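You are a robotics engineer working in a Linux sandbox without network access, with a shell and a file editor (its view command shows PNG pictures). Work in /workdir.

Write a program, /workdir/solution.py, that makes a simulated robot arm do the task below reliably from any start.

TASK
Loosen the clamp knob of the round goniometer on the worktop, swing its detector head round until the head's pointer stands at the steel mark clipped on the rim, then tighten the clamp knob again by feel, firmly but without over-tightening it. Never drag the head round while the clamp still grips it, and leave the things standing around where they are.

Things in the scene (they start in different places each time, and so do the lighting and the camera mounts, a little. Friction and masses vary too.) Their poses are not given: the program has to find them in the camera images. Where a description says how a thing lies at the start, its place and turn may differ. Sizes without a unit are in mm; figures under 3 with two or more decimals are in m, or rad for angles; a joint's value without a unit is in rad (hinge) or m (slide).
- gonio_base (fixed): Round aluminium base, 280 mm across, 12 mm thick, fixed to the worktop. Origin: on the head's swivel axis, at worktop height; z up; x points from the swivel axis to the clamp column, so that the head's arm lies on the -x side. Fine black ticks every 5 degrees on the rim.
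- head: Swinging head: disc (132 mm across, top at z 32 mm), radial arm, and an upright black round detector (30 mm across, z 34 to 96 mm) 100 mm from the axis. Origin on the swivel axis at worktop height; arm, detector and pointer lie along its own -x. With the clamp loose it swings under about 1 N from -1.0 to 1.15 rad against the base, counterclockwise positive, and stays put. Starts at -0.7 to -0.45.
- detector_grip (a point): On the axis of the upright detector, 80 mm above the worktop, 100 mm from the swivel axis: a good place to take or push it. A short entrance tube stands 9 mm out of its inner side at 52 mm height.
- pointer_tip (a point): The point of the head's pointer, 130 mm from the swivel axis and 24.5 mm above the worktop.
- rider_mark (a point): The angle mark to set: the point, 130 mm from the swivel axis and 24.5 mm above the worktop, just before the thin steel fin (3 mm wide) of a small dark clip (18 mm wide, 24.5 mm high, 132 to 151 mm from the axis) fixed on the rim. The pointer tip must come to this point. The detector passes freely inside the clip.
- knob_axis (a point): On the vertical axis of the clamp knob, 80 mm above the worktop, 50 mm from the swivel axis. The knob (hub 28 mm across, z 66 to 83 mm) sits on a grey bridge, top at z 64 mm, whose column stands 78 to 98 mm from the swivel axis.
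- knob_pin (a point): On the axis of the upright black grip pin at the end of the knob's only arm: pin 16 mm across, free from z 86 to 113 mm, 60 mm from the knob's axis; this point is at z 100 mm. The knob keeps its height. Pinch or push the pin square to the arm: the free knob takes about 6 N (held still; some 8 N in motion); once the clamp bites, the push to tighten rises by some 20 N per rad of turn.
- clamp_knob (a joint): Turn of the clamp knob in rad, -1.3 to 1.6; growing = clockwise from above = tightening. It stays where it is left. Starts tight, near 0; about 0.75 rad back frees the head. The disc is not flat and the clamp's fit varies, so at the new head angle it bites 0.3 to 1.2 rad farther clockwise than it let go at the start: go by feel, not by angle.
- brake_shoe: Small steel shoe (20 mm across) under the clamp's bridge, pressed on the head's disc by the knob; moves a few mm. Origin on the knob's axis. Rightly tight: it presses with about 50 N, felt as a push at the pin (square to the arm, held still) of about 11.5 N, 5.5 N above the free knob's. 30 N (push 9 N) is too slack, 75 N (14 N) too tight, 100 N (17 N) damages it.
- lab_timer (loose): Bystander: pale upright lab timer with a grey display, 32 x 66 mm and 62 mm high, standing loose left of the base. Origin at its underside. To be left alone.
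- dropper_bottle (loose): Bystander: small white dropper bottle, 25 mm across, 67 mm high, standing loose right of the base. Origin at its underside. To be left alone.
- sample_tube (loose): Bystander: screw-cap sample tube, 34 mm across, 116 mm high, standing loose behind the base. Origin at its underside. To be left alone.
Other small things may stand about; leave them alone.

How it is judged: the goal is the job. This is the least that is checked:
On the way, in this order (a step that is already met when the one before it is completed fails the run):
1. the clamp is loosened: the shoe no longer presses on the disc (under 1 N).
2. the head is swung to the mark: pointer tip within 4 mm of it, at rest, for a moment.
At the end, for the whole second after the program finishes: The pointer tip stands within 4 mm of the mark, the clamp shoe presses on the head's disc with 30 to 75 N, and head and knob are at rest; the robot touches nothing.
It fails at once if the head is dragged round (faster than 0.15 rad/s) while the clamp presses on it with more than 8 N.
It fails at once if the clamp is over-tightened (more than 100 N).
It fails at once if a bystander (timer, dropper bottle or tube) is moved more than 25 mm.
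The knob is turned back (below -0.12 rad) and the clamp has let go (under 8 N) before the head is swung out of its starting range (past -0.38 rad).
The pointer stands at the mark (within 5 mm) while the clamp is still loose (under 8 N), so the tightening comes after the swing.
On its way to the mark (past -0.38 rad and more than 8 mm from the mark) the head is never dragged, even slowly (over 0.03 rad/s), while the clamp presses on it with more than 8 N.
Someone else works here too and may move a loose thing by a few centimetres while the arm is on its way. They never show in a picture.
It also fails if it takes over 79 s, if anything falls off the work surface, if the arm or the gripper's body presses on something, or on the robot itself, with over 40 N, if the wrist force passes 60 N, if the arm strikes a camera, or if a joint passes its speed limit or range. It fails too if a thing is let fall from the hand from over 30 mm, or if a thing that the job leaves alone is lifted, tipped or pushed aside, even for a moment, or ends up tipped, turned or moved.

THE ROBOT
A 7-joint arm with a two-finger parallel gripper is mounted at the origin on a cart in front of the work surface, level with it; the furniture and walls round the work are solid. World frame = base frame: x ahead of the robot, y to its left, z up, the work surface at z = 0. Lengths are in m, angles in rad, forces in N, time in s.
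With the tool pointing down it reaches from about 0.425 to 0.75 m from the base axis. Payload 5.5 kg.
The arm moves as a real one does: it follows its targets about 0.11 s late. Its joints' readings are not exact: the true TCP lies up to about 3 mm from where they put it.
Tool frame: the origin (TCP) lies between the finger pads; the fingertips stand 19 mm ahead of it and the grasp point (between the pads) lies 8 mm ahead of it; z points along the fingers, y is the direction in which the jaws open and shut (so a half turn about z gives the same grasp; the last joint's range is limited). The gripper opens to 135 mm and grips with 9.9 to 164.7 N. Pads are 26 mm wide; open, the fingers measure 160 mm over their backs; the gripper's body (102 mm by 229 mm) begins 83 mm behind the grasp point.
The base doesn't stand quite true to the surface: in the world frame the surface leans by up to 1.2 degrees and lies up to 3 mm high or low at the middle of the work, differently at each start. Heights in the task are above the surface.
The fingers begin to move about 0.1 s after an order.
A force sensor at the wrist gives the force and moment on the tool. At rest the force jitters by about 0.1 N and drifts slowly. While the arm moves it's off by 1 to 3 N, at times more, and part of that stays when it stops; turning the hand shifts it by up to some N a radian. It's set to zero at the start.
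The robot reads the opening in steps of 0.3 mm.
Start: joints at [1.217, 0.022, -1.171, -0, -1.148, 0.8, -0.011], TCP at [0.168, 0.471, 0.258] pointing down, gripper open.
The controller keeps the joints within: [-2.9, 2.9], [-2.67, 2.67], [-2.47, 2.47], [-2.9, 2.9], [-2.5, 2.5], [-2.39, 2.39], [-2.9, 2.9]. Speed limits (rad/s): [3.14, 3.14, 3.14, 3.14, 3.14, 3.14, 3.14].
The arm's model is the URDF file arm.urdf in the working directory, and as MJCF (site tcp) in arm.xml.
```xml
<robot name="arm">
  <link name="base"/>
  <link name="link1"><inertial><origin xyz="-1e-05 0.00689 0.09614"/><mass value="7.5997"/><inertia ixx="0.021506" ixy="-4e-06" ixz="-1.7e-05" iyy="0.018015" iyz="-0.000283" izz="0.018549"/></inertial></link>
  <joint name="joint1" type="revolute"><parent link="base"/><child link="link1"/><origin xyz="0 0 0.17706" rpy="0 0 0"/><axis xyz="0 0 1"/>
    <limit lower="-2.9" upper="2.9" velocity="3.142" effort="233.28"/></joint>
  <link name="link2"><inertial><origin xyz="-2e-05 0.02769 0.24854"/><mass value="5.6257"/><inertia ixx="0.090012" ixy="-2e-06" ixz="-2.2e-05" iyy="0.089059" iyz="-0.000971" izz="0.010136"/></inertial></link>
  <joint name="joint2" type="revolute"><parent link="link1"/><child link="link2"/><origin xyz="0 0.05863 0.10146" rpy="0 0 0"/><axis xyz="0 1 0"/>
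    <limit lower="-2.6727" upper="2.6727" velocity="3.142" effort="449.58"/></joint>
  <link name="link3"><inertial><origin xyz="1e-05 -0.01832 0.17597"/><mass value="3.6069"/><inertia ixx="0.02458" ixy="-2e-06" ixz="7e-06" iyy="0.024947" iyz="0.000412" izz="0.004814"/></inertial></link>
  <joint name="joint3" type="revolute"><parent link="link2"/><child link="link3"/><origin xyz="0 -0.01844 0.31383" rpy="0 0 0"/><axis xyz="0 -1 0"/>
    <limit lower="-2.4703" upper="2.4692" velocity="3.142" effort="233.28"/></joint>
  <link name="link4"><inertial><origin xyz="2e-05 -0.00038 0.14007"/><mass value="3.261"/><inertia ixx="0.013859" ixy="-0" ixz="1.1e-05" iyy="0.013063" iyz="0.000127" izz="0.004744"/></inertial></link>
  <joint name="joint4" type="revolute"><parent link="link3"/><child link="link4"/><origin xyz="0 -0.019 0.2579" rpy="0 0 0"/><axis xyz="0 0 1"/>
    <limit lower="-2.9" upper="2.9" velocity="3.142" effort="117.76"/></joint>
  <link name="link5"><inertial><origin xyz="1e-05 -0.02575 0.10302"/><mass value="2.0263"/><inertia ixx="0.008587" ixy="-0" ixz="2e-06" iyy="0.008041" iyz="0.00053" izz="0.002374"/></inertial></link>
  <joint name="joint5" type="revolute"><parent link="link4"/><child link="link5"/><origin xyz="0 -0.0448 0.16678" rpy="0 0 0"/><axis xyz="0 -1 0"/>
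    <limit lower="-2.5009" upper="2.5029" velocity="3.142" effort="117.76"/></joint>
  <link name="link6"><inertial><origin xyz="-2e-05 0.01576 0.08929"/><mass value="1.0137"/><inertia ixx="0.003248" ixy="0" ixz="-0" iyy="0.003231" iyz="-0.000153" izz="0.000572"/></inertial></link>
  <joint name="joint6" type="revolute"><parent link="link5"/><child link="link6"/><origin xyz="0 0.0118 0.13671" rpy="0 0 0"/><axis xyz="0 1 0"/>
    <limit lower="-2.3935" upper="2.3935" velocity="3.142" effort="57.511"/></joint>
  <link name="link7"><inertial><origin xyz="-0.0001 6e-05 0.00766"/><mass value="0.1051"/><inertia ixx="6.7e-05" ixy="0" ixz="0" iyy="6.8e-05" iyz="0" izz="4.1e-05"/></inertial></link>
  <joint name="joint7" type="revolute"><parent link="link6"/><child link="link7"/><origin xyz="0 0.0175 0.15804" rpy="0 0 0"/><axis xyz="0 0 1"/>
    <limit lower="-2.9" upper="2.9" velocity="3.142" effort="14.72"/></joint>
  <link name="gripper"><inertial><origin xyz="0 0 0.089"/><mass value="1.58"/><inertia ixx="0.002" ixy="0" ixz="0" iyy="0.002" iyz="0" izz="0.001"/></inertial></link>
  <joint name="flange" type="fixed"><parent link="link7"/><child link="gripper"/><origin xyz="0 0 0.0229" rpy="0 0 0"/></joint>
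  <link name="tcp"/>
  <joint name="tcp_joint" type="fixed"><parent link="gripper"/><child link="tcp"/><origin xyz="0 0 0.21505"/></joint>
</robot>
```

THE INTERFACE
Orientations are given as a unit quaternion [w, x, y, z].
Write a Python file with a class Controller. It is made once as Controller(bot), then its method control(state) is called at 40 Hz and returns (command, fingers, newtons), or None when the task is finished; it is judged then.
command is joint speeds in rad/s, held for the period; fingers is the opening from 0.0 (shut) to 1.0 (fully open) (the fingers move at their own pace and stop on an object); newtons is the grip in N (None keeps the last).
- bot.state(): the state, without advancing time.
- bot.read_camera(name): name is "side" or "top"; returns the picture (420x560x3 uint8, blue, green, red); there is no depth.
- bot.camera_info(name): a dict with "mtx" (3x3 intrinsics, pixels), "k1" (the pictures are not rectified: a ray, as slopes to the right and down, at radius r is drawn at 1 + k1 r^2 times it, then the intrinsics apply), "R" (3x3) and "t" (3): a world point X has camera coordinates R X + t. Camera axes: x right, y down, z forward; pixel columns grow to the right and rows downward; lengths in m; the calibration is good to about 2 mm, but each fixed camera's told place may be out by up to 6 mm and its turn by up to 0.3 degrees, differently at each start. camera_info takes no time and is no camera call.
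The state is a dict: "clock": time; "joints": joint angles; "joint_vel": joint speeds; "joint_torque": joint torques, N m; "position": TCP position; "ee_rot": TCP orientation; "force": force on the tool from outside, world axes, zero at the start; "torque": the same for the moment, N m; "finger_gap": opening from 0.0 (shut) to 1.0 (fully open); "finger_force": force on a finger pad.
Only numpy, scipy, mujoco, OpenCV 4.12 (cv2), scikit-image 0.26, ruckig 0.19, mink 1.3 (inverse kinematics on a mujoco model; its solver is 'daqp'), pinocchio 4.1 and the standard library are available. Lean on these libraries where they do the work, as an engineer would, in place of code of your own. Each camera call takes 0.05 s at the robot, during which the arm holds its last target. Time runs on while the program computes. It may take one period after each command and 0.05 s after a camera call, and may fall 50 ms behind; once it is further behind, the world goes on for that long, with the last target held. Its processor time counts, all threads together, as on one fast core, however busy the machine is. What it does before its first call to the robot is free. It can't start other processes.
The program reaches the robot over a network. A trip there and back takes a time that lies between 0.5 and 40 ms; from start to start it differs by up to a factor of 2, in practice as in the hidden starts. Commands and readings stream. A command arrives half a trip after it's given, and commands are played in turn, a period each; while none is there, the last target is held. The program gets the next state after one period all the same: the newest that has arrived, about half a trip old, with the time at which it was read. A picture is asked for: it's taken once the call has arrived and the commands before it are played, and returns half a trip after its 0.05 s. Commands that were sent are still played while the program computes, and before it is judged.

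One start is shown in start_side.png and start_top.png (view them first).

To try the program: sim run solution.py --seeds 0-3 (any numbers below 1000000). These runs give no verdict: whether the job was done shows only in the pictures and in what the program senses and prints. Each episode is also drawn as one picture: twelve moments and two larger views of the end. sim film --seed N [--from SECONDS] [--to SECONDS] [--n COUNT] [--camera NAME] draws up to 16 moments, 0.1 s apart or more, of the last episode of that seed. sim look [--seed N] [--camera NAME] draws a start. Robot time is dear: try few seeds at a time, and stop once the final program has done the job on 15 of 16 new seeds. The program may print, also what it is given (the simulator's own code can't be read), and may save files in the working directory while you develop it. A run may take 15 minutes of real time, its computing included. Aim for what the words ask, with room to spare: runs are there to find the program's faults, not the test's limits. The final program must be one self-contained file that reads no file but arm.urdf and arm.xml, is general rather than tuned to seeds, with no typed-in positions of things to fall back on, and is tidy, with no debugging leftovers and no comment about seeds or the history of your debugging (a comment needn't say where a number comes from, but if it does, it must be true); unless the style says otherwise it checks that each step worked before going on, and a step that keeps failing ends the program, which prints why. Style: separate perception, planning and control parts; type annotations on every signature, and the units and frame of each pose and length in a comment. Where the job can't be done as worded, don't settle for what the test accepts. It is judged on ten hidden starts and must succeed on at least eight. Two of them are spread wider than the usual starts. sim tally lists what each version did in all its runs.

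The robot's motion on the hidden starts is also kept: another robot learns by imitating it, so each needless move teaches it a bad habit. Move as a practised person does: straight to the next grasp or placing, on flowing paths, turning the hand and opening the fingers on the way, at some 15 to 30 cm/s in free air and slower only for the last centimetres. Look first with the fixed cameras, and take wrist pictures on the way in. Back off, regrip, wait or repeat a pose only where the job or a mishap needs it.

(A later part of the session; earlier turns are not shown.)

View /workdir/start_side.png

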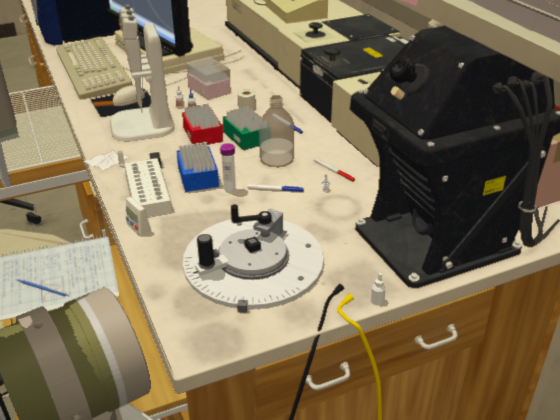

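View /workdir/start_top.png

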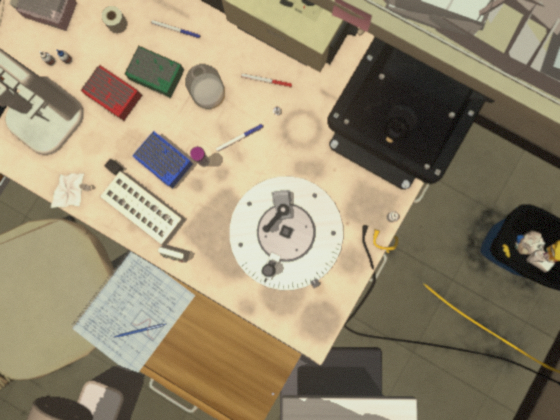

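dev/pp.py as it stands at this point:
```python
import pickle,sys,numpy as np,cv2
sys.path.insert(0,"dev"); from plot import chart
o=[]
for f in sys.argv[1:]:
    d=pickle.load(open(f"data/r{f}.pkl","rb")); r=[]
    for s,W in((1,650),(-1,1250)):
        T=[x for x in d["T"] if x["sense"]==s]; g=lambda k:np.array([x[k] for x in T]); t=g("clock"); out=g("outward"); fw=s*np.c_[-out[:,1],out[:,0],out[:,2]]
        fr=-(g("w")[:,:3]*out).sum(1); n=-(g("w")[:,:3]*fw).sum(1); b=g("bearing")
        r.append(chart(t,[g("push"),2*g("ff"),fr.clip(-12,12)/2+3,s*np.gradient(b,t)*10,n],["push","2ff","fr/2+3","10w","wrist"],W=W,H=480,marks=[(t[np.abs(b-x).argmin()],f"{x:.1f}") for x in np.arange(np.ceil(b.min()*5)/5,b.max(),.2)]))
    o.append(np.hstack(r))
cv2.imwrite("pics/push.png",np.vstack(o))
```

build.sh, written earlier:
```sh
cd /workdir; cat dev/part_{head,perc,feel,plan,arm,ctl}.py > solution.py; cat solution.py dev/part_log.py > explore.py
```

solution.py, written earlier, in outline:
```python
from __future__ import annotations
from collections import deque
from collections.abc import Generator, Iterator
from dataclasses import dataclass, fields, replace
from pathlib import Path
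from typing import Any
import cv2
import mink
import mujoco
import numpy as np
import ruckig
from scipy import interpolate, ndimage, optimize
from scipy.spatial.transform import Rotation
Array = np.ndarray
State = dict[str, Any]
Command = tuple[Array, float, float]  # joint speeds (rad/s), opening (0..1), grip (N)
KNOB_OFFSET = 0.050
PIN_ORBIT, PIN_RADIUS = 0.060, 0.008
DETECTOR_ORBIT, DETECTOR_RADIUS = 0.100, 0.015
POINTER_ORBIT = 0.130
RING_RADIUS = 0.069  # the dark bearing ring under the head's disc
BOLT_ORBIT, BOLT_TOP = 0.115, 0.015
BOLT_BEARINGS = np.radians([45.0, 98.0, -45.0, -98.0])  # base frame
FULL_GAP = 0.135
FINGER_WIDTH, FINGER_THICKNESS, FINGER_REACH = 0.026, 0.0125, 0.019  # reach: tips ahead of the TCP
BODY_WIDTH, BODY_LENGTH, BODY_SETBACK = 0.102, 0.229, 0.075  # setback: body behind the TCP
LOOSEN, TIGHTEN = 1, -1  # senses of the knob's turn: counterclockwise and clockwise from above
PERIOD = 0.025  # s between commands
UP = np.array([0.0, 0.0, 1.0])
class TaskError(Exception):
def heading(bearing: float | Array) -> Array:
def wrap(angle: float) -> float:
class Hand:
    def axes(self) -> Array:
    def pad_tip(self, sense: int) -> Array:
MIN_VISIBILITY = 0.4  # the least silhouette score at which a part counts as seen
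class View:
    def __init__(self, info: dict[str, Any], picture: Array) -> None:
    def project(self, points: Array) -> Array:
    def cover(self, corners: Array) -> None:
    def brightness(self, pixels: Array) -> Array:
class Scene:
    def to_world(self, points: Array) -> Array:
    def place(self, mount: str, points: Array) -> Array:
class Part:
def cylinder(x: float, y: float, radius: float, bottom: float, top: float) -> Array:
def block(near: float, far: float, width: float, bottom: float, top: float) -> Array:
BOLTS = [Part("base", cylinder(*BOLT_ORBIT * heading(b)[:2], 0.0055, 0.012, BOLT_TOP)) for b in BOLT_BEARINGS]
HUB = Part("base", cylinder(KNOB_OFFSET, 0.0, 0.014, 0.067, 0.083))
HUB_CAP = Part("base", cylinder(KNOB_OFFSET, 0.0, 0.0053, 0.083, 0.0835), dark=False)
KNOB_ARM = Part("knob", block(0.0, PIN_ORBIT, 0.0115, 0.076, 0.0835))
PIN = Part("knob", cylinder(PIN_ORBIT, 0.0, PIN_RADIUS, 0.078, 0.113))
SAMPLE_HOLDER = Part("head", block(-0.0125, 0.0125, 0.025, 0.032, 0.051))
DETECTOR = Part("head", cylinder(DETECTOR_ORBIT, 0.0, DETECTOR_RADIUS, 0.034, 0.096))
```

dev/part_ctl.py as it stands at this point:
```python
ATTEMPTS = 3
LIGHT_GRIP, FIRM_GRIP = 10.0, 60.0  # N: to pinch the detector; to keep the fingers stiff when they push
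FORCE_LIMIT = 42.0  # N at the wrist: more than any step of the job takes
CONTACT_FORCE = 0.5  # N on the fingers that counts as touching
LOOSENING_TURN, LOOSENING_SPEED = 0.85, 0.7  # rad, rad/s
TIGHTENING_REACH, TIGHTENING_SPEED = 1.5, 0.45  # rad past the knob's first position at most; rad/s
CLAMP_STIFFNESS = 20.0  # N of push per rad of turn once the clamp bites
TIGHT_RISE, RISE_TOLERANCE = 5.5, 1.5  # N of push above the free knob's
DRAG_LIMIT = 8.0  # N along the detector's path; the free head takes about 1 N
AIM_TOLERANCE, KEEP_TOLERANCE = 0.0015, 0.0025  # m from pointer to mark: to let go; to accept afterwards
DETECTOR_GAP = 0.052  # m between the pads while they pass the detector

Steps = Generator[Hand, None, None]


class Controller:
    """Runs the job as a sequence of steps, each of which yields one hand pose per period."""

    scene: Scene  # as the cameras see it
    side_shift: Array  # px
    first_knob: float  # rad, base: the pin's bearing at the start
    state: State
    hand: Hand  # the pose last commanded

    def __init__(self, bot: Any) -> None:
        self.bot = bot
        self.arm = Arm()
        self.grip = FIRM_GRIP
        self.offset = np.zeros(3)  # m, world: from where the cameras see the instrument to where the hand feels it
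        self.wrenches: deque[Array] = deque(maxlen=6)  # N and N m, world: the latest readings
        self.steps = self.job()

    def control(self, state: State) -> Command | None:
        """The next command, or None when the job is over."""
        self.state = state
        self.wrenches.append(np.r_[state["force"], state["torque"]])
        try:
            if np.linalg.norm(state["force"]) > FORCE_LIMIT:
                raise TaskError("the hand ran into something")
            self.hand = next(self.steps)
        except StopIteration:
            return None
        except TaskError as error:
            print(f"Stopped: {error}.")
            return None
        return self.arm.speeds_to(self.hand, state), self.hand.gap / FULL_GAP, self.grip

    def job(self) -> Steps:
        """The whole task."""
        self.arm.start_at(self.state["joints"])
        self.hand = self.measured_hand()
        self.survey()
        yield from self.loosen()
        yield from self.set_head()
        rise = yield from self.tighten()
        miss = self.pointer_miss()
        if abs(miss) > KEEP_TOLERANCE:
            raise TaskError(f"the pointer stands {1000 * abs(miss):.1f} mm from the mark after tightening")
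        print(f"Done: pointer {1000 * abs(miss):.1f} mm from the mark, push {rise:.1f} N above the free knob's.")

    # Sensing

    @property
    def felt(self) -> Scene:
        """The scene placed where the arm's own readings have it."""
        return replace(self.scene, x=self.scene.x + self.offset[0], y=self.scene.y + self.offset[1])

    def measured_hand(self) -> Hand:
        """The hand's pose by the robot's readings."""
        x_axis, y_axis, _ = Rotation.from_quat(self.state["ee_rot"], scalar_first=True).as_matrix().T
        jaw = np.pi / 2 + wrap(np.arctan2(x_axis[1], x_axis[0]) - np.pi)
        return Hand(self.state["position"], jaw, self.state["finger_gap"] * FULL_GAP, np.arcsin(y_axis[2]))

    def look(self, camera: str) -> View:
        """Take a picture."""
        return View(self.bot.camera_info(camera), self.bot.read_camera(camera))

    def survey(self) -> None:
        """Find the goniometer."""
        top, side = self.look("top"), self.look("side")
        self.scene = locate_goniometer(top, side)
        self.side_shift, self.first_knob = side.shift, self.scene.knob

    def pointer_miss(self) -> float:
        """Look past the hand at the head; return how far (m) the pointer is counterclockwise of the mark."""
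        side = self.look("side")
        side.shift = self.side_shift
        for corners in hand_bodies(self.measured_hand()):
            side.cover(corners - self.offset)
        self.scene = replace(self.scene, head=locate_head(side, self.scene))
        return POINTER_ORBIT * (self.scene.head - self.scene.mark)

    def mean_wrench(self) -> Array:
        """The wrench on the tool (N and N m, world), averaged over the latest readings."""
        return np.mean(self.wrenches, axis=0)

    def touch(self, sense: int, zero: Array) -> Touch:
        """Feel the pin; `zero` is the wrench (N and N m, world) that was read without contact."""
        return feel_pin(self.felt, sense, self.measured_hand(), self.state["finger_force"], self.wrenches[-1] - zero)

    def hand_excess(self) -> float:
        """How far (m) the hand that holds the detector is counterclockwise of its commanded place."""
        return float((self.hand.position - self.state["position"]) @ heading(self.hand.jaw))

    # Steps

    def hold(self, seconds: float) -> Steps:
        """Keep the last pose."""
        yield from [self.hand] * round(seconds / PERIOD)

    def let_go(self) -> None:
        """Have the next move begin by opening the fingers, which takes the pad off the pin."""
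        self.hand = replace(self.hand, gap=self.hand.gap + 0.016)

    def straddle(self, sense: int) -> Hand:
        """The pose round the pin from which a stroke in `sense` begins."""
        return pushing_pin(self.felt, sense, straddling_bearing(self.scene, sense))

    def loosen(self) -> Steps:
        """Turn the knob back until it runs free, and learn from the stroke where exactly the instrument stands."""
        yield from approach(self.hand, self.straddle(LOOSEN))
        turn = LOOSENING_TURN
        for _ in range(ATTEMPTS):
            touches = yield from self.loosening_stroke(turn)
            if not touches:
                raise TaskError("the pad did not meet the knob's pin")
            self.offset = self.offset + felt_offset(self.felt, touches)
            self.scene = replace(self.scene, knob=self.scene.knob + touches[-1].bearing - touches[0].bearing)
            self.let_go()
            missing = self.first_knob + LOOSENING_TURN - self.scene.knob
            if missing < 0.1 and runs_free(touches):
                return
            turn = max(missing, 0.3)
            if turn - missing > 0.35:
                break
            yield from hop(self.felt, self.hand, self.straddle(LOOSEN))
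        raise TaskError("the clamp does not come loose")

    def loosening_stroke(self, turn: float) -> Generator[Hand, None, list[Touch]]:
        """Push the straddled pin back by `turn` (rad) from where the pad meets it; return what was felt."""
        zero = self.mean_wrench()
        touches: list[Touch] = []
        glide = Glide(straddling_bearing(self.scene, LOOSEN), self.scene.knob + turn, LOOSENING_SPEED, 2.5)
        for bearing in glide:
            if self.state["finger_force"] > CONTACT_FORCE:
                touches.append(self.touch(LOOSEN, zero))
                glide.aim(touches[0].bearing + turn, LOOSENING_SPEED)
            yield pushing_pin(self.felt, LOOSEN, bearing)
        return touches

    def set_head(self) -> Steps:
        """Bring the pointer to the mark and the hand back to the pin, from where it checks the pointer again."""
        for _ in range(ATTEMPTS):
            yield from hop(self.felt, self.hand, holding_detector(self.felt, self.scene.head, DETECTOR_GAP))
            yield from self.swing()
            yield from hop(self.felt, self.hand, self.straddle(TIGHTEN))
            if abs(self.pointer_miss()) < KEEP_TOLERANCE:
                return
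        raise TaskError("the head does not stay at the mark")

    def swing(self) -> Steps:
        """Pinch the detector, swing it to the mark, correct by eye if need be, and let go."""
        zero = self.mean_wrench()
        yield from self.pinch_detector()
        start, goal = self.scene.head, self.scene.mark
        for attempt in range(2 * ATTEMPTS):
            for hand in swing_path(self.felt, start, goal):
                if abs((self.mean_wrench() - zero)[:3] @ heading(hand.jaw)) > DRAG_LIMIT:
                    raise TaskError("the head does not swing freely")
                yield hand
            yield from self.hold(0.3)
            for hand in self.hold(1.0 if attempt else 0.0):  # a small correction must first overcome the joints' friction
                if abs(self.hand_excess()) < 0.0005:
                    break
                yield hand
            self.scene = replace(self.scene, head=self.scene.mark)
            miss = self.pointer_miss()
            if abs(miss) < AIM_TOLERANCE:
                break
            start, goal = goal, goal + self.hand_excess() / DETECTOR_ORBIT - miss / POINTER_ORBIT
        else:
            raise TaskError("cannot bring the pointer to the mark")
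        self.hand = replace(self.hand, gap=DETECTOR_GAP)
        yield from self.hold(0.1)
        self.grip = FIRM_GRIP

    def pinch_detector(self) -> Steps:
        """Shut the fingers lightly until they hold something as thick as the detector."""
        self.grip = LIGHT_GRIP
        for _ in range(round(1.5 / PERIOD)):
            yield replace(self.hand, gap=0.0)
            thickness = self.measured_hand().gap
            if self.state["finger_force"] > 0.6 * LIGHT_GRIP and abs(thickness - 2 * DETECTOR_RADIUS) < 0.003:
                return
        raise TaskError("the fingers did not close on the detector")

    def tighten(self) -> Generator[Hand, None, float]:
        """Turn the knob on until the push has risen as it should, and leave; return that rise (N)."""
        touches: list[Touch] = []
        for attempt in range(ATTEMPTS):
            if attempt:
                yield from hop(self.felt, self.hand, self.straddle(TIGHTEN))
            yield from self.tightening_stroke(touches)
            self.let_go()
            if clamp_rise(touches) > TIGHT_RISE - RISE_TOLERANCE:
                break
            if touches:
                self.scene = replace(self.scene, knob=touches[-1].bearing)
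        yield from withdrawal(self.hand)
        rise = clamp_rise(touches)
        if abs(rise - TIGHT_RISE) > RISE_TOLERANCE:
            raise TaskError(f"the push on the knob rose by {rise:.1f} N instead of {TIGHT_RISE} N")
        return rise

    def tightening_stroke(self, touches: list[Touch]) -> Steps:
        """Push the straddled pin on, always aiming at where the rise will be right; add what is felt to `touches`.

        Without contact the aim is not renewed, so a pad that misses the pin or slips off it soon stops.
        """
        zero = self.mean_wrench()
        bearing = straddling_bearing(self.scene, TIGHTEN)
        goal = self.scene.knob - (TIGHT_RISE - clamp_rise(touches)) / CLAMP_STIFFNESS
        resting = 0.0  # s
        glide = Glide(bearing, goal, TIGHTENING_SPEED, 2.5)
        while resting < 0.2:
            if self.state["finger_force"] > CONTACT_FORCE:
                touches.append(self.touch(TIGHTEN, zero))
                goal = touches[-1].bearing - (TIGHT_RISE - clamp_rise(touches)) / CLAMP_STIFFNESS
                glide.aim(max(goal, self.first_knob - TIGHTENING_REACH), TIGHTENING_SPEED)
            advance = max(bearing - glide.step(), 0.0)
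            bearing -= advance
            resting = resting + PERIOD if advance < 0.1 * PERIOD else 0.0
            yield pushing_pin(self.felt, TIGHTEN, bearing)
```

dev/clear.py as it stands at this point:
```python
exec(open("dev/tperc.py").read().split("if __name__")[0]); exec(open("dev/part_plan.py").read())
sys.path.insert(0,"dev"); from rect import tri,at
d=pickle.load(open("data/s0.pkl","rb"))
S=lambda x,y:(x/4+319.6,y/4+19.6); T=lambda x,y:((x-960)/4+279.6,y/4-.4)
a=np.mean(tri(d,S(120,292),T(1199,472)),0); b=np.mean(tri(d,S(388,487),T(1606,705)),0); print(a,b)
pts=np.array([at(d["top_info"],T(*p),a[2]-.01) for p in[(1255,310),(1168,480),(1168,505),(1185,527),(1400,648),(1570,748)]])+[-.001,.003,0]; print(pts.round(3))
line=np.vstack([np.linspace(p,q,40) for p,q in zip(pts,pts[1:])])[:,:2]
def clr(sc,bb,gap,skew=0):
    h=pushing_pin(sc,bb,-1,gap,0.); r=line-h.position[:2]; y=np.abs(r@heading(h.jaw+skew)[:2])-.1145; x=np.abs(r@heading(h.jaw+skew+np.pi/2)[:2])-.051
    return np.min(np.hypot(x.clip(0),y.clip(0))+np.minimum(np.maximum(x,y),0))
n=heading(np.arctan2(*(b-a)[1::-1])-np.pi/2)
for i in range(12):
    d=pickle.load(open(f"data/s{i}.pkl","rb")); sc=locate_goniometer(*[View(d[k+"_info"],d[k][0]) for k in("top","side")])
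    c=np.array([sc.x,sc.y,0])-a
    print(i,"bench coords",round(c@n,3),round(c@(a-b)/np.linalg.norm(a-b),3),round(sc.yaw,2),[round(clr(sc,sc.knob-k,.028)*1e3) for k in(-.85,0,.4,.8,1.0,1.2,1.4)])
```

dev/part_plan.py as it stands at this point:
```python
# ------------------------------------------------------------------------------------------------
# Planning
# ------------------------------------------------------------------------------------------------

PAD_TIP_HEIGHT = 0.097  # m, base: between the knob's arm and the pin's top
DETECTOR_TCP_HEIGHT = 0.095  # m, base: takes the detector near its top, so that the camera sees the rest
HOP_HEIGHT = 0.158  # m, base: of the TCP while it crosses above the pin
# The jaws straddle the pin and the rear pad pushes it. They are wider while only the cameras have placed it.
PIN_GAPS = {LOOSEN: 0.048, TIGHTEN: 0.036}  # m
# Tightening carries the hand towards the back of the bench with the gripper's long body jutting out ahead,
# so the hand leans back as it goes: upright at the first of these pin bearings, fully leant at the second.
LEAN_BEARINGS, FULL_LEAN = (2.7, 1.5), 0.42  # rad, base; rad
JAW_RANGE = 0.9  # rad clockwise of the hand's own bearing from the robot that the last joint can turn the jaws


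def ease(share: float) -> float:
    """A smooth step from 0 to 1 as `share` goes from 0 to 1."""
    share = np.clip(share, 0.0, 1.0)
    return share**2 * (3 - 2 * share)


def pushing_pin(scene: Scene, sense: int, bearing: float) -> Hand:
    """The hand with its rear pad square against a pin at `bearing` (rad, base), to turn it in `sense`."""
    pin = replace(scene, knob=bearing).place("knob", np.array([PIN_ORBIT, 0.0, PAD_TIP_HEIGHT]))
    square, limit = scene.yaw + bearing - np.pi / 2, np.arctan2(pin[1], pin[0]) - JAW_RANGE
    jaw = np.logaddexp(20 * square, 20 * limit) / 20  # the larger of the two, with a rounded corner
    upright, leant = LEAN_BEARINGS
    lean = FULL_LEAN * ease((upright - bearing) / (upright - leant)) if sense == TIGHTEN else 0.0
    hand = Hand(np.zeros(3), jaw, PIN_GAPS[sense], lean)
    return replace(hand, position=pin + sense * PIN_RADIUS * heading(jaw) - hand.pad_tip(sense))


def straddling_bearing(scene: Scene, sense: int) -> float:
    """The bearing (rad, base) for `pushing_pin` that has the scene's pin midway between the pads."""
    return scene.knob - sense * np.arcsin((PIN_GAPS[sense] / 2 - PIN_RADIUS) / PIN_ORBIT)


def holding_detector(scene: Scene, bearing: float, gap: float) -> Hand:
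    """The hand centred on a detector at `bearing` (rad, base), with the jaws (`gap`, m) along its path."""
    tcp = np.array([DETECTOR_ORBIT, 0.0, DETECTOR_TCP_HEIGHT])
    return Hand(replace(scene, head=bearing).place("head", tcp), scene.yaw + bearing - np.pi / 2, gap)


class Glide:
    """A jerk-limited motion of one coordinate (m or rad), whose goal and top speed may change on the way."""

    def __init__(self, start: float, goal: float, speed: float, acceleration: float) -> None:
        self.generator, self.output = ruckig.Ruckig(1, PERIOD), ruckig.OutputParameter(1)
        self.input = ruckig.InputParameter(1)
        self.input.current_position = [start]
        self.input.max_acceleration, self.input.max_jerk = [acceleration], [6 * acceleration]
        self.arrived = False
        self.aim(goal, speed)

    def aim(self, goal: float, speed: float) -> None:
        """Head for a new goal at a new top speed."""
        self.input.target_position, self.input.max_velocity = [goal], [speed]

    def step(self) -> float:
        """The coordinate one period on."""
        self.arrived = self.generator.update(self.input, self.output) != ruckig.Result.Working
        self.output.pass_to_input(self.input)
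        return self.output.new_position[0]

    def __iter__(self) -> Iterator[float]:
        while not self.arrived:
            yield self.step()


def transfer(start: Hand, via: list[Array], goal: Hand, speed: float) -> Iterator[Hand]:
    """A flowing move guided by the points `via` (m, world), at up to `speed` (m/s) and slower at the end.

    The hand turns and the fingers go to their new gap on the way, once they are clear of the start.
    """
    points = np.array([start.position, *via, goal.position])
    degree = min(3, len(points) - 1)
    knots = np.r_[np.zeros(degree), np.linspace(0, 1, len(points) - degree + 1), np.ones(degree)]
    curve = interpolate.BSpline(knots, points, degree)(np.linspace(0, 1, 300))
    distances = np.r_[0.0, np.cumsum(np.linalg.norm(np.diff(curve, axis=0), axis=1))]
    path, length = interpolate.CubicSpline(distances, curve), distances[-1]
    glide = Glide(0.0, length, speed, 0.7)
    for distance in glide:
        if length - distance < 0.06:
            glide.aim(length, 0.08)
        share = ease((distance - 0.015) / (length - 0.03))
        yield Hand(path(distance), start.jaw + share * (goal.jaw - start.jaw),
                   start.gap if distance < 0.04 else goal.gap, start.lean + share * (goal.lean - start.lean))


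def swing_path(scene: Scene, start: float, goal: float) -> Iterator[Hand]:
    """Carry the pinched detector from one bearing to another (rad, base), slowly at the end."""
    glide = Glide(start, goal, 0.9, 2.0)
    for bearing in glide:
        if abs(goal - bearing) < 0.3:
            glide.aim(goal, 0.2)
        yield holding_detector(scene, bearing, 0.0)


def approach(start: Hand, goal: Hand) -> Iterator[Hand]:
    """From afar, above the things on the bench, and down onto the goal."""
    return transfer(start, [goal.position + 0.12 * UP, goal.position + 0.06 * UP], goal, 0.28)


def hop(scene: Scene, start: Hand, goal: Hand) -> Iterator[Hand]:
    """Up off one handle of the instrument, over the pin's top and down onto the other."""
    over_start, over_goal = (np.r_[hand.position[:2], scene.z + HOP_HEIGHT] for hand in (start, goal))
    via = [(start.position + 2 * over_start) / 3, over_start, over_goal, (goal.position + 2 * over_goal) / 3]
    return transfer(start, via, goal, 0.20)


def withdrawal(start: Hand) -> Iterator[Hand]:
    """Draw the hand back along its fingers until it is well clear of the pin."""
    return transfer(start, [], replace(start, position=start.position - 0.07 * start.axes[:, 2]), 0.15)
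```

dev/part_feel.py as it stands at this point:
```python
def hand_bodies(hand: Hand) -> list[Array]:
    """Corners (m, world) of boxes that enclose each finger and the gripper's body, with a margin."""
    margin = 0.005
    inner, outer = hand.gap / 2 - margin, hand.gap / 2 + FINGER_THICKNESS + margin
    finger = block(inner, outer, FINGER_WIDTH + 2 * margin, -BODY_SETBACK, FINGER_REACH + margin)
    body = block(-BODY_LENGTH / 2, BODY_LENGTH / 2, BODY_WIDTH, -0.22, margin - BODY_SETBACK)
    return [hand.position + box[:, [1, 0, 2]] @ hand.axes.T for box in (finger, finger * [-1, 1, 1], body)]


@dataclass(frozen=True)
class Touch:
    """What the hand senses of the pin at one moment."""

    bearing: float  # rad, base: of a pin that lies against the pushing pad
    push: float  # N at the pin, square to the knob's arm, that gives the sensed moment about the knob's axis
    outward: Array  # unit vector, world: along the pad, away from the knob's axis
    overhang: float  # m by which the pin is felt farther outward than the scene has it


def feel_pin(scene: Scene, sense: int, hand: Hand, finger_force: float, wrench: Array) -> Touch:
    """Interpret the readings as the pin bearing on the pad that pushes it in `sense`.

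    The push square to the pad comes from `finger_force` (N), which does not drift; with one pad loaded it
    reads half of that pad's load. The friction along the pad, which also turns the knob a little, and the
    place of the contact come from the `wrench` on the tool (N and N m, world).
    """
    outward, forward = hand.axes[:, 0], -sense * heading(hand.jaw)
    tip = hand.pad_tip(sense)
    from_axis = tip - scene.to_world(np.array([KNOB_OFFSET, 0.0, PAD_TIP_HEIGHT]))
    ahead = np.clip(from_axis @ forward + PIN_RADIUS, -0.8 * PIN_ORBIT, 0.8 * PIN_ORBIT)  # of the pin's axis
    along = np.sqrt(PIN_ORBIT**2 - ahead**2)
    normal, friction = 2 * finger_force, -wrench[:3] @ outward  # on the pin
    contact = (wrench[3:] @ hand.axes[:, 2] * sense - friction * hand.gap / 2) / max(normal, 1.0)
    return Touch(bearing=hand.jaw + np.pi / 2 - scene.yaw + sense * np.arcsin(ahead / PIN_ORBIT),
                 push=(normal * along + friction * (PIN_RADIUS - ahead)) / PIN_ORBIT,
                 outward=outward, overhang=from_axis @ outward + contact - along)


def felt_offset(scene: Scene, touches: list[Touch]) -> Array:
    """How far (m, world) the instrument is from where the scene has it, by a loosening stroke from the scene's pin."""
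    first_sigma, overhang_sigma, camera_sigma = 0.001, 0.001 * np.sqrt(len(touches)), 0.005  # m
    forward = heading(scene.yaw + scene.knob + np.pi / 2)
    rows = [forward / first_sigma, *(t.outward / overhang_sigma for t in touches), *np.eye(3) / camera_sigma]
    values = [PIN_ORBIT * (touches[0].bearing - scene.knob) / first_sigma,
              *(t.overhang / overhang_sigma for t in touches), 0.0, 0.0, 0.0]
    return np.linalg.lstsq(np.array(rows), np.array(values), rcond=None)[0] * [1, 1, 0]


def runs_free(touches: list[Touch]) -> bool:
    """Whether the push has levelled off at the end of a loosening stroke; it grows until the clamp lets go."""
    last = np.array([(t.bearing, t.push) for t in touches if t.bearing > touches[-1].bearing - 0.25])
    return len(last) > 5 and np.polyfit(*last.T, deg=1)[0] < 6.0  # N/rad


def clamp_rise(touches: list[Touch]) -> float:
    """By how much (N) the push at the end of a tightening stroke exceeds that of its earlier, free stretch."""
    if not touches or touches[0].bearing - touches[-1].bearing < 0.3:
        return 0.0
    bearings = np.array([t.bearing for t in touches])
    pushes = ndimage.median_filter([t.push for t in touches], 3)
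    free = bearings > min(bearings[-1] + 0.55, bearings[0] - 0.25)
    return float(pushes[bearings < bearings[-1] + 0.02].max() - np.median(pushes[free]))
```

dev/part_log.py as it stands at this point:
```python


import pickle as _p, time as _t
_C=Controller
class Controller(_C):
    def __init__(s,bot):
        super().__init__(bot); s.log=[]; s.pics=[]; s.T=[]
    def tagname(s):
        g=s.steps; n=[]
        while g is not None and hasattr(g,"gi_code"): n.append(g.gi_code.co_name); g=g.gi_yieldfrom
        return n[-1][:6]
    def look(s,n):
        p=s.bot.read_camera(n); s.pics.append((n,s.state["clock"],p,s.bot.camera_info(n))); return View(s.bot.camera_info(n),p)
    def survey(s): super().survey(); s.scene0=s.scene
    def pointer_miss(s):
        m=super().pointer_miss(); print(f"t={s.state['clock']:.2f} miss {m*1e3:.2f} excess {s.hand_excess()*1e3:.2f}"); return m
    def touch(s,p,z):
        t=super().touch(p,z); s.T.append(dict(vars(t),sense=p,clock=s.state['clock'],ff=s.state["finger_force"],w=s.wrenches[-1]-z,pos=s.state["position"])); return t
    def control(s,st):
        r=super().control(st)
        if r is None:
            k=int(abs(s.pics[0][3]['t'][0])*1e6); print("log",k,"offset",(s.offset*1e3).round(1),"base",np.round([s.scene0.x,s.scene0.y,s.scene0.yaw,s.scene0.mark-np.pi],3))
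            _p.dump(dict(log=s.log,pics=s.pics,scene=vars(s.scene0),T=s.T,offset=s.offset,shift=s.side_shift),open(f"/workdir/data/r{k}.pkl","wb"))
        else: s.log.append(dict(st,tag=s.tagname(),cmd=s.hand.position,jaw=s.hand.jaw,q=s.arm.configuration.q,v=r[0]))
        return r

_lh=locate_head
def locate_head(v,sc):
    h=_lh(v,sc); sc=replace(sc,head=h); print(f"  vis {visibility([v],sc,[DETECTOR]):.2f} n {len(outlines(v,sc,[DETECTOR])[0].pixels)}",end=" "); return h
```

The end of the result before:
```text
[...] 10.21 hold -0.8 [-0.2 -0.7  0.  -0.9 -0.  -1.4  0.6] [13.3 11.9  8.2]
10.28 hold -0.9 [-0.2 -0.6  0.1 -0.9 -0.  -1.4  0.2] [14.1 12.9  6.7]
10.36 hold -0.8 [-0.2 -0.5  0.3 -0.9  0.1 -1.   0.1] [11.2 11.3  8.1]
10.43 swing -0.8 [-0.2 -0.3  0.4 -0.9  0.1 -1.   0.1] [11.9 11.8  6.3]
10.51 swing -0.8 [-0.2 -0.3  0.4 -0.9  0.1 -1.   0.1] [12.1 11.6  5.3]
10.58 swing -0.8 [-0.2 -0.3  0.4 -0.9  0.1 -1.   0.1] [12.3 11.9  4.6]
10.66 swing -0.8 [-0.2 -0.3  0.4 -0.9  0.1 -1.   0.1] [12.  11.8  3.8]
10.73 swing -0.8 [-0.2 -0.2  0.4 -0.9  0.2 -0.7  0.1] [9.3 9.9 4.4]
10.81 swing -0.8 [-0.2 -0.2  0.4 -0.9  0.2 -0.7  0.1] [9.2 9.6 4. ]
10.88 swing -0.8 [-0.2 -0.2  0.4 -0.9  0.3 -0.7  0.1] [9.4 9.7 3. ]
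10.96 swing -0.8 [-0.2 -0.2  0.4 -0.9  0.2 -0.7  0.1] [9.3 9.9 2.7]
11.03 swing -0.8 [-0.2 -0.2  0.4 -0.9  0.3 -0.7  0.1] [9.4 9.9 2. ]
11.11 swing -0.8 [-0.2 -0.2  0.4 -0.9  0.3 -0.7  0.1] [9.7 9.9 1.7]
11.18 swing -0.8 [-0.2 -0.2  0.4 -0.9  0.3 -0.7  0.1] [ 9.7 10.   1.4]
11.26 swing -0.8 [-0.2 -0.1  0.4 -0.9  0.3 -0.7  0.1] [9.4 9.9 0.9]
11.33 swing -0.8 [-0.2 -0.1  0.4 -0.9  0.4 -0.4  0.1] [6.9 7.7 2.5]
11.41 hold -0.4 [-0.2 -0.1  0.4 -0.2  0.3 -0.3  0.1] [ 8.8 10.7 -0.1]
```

```bash
cd /workdir; python3 - <<'E'
def sub(f,*prs):
    p=open(f).read()
    for a,b in prs:
        assert a in p,(f,a); p=p.replace(a,b)
    open(f,"w").write(p)
sub("dev/part_ctl.py",('''            for hand in self.hold(1.0 if attempt else 0.0):  # a small correction must first overcome the joints' friction
                if abs(self.hand_excess()) < 0.0005:
                    break
                yield hand
''',''),("for attempt in range(2 * ATTEMPTS)","for _ in range(2 * ATTEMPTS)"))
sub("dev/part_plan.py",("(2.7, 1.5)","(3.1, 1.5)"))
sub("dev/part_feel.py",('''    forward = heading(scene.yaw + scene.knob''','''    overhang_bias = -0.0012  # m, measured against the side camera
    forward = heading(scene.yaw + scene.knob'''),("*(t.overhang / overhang_sigma for t in touches)","*((t.overhang - overhang_bias) / overhang_sigma for t in touches)"))
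E
bash dev/build.sh
sed 's/^JAW_RANGE = 0.9/JAW_RANGE = 0.35/' explore.py > t_skew.py
sed 's/super().survey(); s.scene0=s.scene/super().survey(); s.scene0=s.scene; s.offset=np.array([.012,-.002,0])/' explore.py > t_off.py
sim run t_skew.py --seeds 101-101; python3 dev/pp.py 128517; cp pics/push.png pics/push2.png; sim run t_off.py --seeds 100-100;  python3 dev/plot.py data/r118523.pkl
```

View /workdir/pics/push2.png

View /workdir/pics/plot.png

```text
seed 101: ran (18.9 s, 0.25 s of it while the program computed)
  peaks (forces smoothed over 0.04 s; joint_speed as a share of its limit): {'wrist_N': 20.35, 'joint_speed': 0.49}
  printed:
      vis 0.86 n 51 t=9.54 miss 0.52 excess 1.12
      vis 0.77 n 93 t=11.30 miss 0.59 excess 1.66
      vis 0.83 n 93 t=17.53 miss 0.53 excess -1.48
    Done: pointer 0.5 mm from the mark, push 5.6 N above the free knob's.
    log 128517 offset [-2.4  4.5  0. ] base [ 0.583  0.18  -0.195  0.713]
seed 101 drawn, picture: /workdir/pics/film_60_101.png
1 run
seed 100: ran (10.67 s, 0.25 s of it while the program computed)
  peaks (forces smoothed over 0.04 s; joint_speed as a share of its limit): {'wrist_N': 61.14, 'joint_speed': 0.54}
  printed:
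      vis 0.94 n 41 t=9.19 miss 1.20 excess 0.63
    Stopped: the hand ran into something.
    log 118523 offset [-2.4  3.5  0. ] base [ 0.54   0.184 -0.31   0.29 ]
seed 100 drawn, picture: /workdir/pics/film_61_100.png
1 run
```

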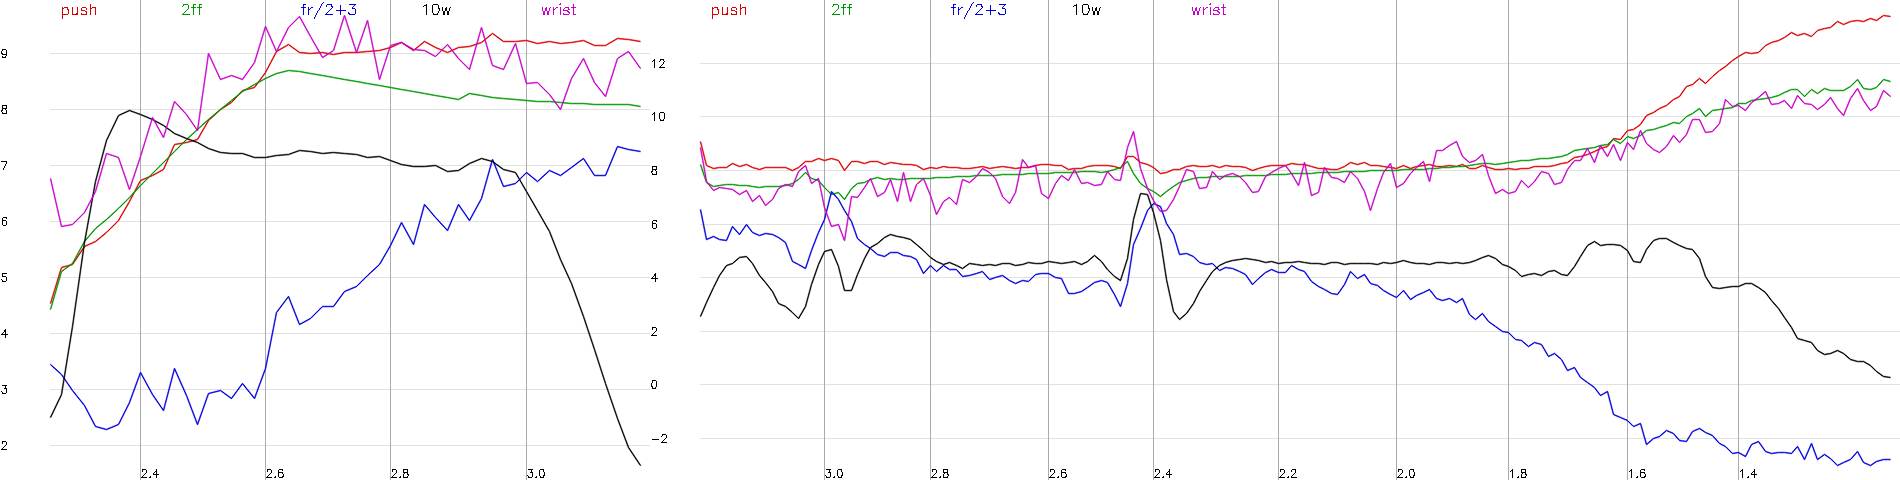

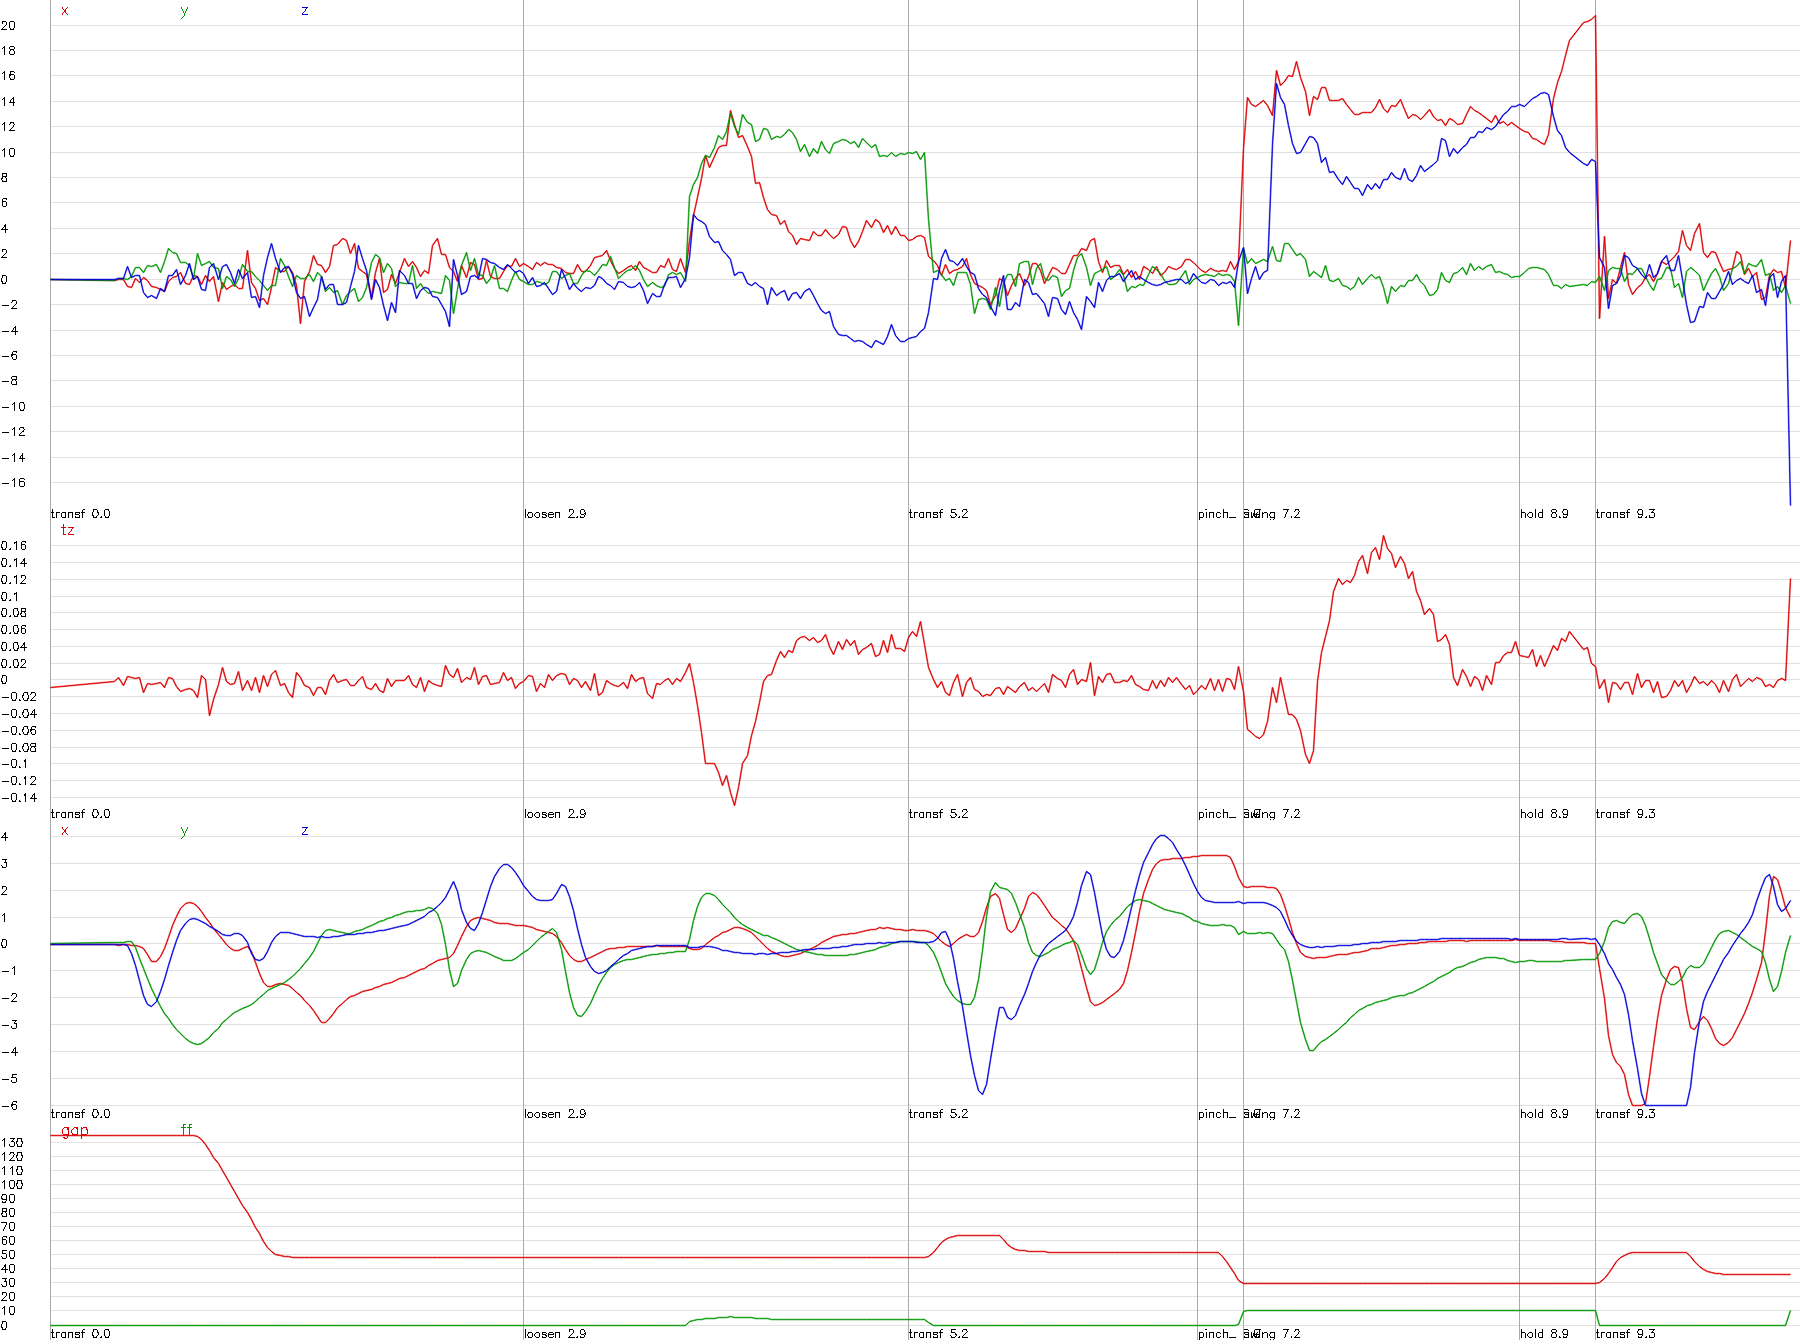

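```bash
cd /workdir; python3 - <<'E'
def sub(f,*prs):
    p=open(f).read()
    for a,b in prs:
        assert a in p,(f,a); p=p.replace(a,b)
    open(f,"w").write(p)
sub("dev/part_feel.py",('''def runs_free''','''def bearing_error(scene: Scene, offset: Array, bearing: float) -> float:
    """By how much (rad) a pin near `bearing` (rad, base) is felt too far on if the instrument is `offset` (m, world)."""
    return float(offset @ heading(scene.yaw + bearing + np.pi / 2)) / PIN_ORBIT


def runs_free'''))
sub("dev/part_ctl.py",('''            self.offset = self.offset + felt_offset(self.felt, touches)
            self.scene = replace(self.scene, knob=self.scene.knob + touches[-1].bearing - touches[0].bearing)
''','''            offset, reached = felt_offset(self.felt, touches), touches[-1].bearing
            self.offset = self.offset + offset
            self.scene = replace(self.scene, knob=reached - bearing_error(self.scene, offset, reached))
'''),('''by `turn` (rad) from where the pad meets it; return''','''by `turn` (rad); return'''),
('''        glide = Glide(straddling_bearing(self.scene, LOOSEN), self.scene.knob + turn, LOOSENING_SPEED, 2.5)
''','''        goal = self.scene.knob + turn
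        glide = Glide(straddling_bearing(self.scene, LOOSEN), goal, LOOSENING_SPEED, 2.5)
'''),("glide.aim(touches[0].bearing + turn, LOOSENING_SPEED)","glide.aim(goal + bearing_error(self.scene, felt_offset(self.felt, touches), goal), LOOSENING_SPEED)"))
sub("dev/part_plan.py",("TIGHTEN: 0.036","TIGHTEN: 0.040"))
E
bash dev/build.sh
cat > dev/hopc.py <<'E'
import sys; sys.path.insert(0,"."); from solution import *
sc=Scene(.57,.16,0,-.1,knob=3.12)
def show(n,it,g,s=None):
    H=list(it); print(n,len(H)*.025)
    for i,h in enumerate(H):
        z=h.position[2]-.019
        if .1<z<.135 and i%2==0: print("   tip z %.0f  to start %.1f to goal %.1f djaw %.2f v %.2f"%(z*1e3,1e3*np.linalg.norm((h.position-H[0].position)[:2]),1e3*np.linalg.norm((h.position-g.position)[:2]),h.jaw-g.jaw,np.linalg.norm(h.position-H[i-1].position)/.025))
g=pushing_pin(sc,1,2.0); show("app",approach(Hand(np.array([.168,.471,.258]),2.8,.135),g),g)
g=holding_detector(sc,2.55,.05); show("h1",hop(sc,pushing_pin(sc,1,3.12),g),g)
g=pushing_pin(sc,-1,3.3); show("h2",hop(sc,holding_detector(sc,3.8,.05),g),g)
show("retry",hop(sc,pushing_pin(sc,-1,2.),pushing_pin(sc,-1,2.2)),pushing_pin(sc,-1,2.2))
E
python3 dev/hopc.py
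sed 's/super().survey(); s.scene0=s.scene/super().survey(); s.scene0=s.scene; s.offset=np.array([.012,-.002,0])/' explore.py > t_off.py; sim run t_off.py --seeds 100-100
```

```text
app 2.5500000000000003
   tip z 125  to start 492.0 to goal 1.9 djaw 0.00 v 0.20
   tip z 116  to start 493.3 to goal 0.6 djaw 0.00 v 0.17
   tip z 109  to start 493.8 to goal 0.2 djaw 0.00 v 0.13
   tip z 104  to start 493.9 to goal 0.0 djaw 0.00 v 0.10
   tip z 100  to start 493.9 to goal 0.0 djaw 0.00 v 0.06
h1 1.625
   tip z 101  to start 0.0 to goal 101.2 djaw 0.57 v 0.06
   tip z 105  to start 0.0 to goal 101.2 djaw 0.57 v 0.09
   tip z 111  to start 0.1 to goal 101.1 djaw 0.57 v 0.13
   tip z 118  to start 0.6 to goal 100.7 djaw 0.57 v 0.16
   tip z 127  to start 2.7 to goal 98.6 djaw 0.55 v 0.18
   tip z 133  to start 9.6 to goal 91.7 djaw 0.53 v 0.20
   tip z 132  to start 88.4 to goal 12.8 djaw 0.13 v 0.20
   tip z 126  to start 96.1 to goal 5.2 djaw 0.08 v 0.20
   tip z 117  to start 99.5 to goal 1.7 djaw 0.05 v 0.19
   tip z 108  to start 100.6 to goal 0.6 djaw 0.02 v 0.17
   tip z 101  to start 101.0 to goal 0.2 djaw 0.01 v 0.14
h2 1.625
   tip z 106  to start 0.4 to goal 92.6 djaw 0.48 v 0.18
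   tip z 116  to start 1.4 to goal 91.7 djaw 0.46 v 0.20
   tip z 125  to start 4.3 to goal 88.8 djaw 0.43 v 0.20
   tip z 132  to start 11.4 to goal 81.7 djaw 0.38 v 0.20
   tip z 135  to start 80.1 to goal 12.9 djaw 0.05 v 0.19
   tip z 131  to start 87.9 to goal 5.1 djaw 0.03 v 0.17
   tip z 124  to start 91.5 to goal 1.5 djaw 0.01 v 0.14
   tip z 118  to start 92.5 to goal 0.5 djaw 0.00 v 0.11
   tip z 114  to start 92.8 to goal 0.2 djaw 0.00 v 0.07
   tip z 111  to start 92.9 to goal 0.1 djaw 0.00 v 0.05
   tip z 110  to start 93.0 to goal 0.1 djaw 0.00 v 0.03
   tip z 109  to start 93.0 to goal 0.1 djaw 0.00 v 0.02
   tip z 107  to start 93.0 to goal 0.0 djaw 0.00 v 0.03
   tip z 106  to start 93.0 to goal 0.0 djaw 0.00 v 0.04
   tip z 103  to start 93.0 to goal 0.0 djaw 0.00 v 0.05
   tip z 101  to start 93.1 to goal 0.0 djaw 0.00 v 0.05
retry 0.875
   tip z 102  to start 0.0 to goal 10.3 djaw -0.20 v 0.41
   tip z 103  to start 0.0 to goal 10.3 djaw -0.20 v 0.01
   tip z 104  to start 0.0 to goal 10.3 djaw -0.20 v 0.03
   tip z 106  to start 0.0 to goal 10.3 djaw -0.20 v 0.06
   tip z 110  to start 0.0 to goal 10.3 djaw -0.20 v 0.09
   tip z 116  to start 0.0 to goal 10.3 djaw -0.20 v 0.13
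   tip z 123  to start 0.1 to goal 10.2 djaw -0.19 v 0.15
   tip z 132  to start 0.6 to goal 9.7 djaw -0.16 v 0.17
   tip z 131  to start 9.8 to goal 0.5 djaw -0.05 v 0.18
   tip z 123  to start 10.2 to goal 0.1 djaw -0.01 v 0.17
   tip z 115  to start 10.3 to goal 0.0 djaw 0.00 v 0.14
   tip z 109  to start 10.3 to goal 0.0 djaw 0.00 v 0.11
   tip z 105  to start 10.3 to goal 0.0 djaw 0.00 v 0.07
   tip z 103  to start 10.3 to goal 0.0 djaw 0.00 v 0.04
   tip z 102  to start 10.3 to goal 0.0 djaw 0.00 v 0.02
   tip z 101  to start 10.3 to goal 0.0 djaw 0.00 v 0.00
   tip z 101  to start 10.3 to goal 0.0 djaw 0.00 v 0.00
seed 100: ran (18.52 s, 0.25 s of it while the program computed)
  peaks (forces smoothed over 0.04 s; joint_speed as a share of its limit): {'wrist_N': 22.43, 'joint_speed': 0.54}
  printed:
      vis 0.94 n 41 t=9.94 miss -0.27 excess -0.13
      vis 0.92 n 94 t=11.70 miss -0.78 excess -1.97
      vis 0.93 n 94 t=17.16 miss -0.62 excess 0.40
    Done: pointer 0.6 mm from the mark, push 5.2 N above the free knob's.
    log 118523 offset [-2.6  4.   0. ] base [ 0.54   0.184 -0.31   0.29 ]
seed 100 drawn, picture: /workdir/pics/film_62_100.png
1 run
```

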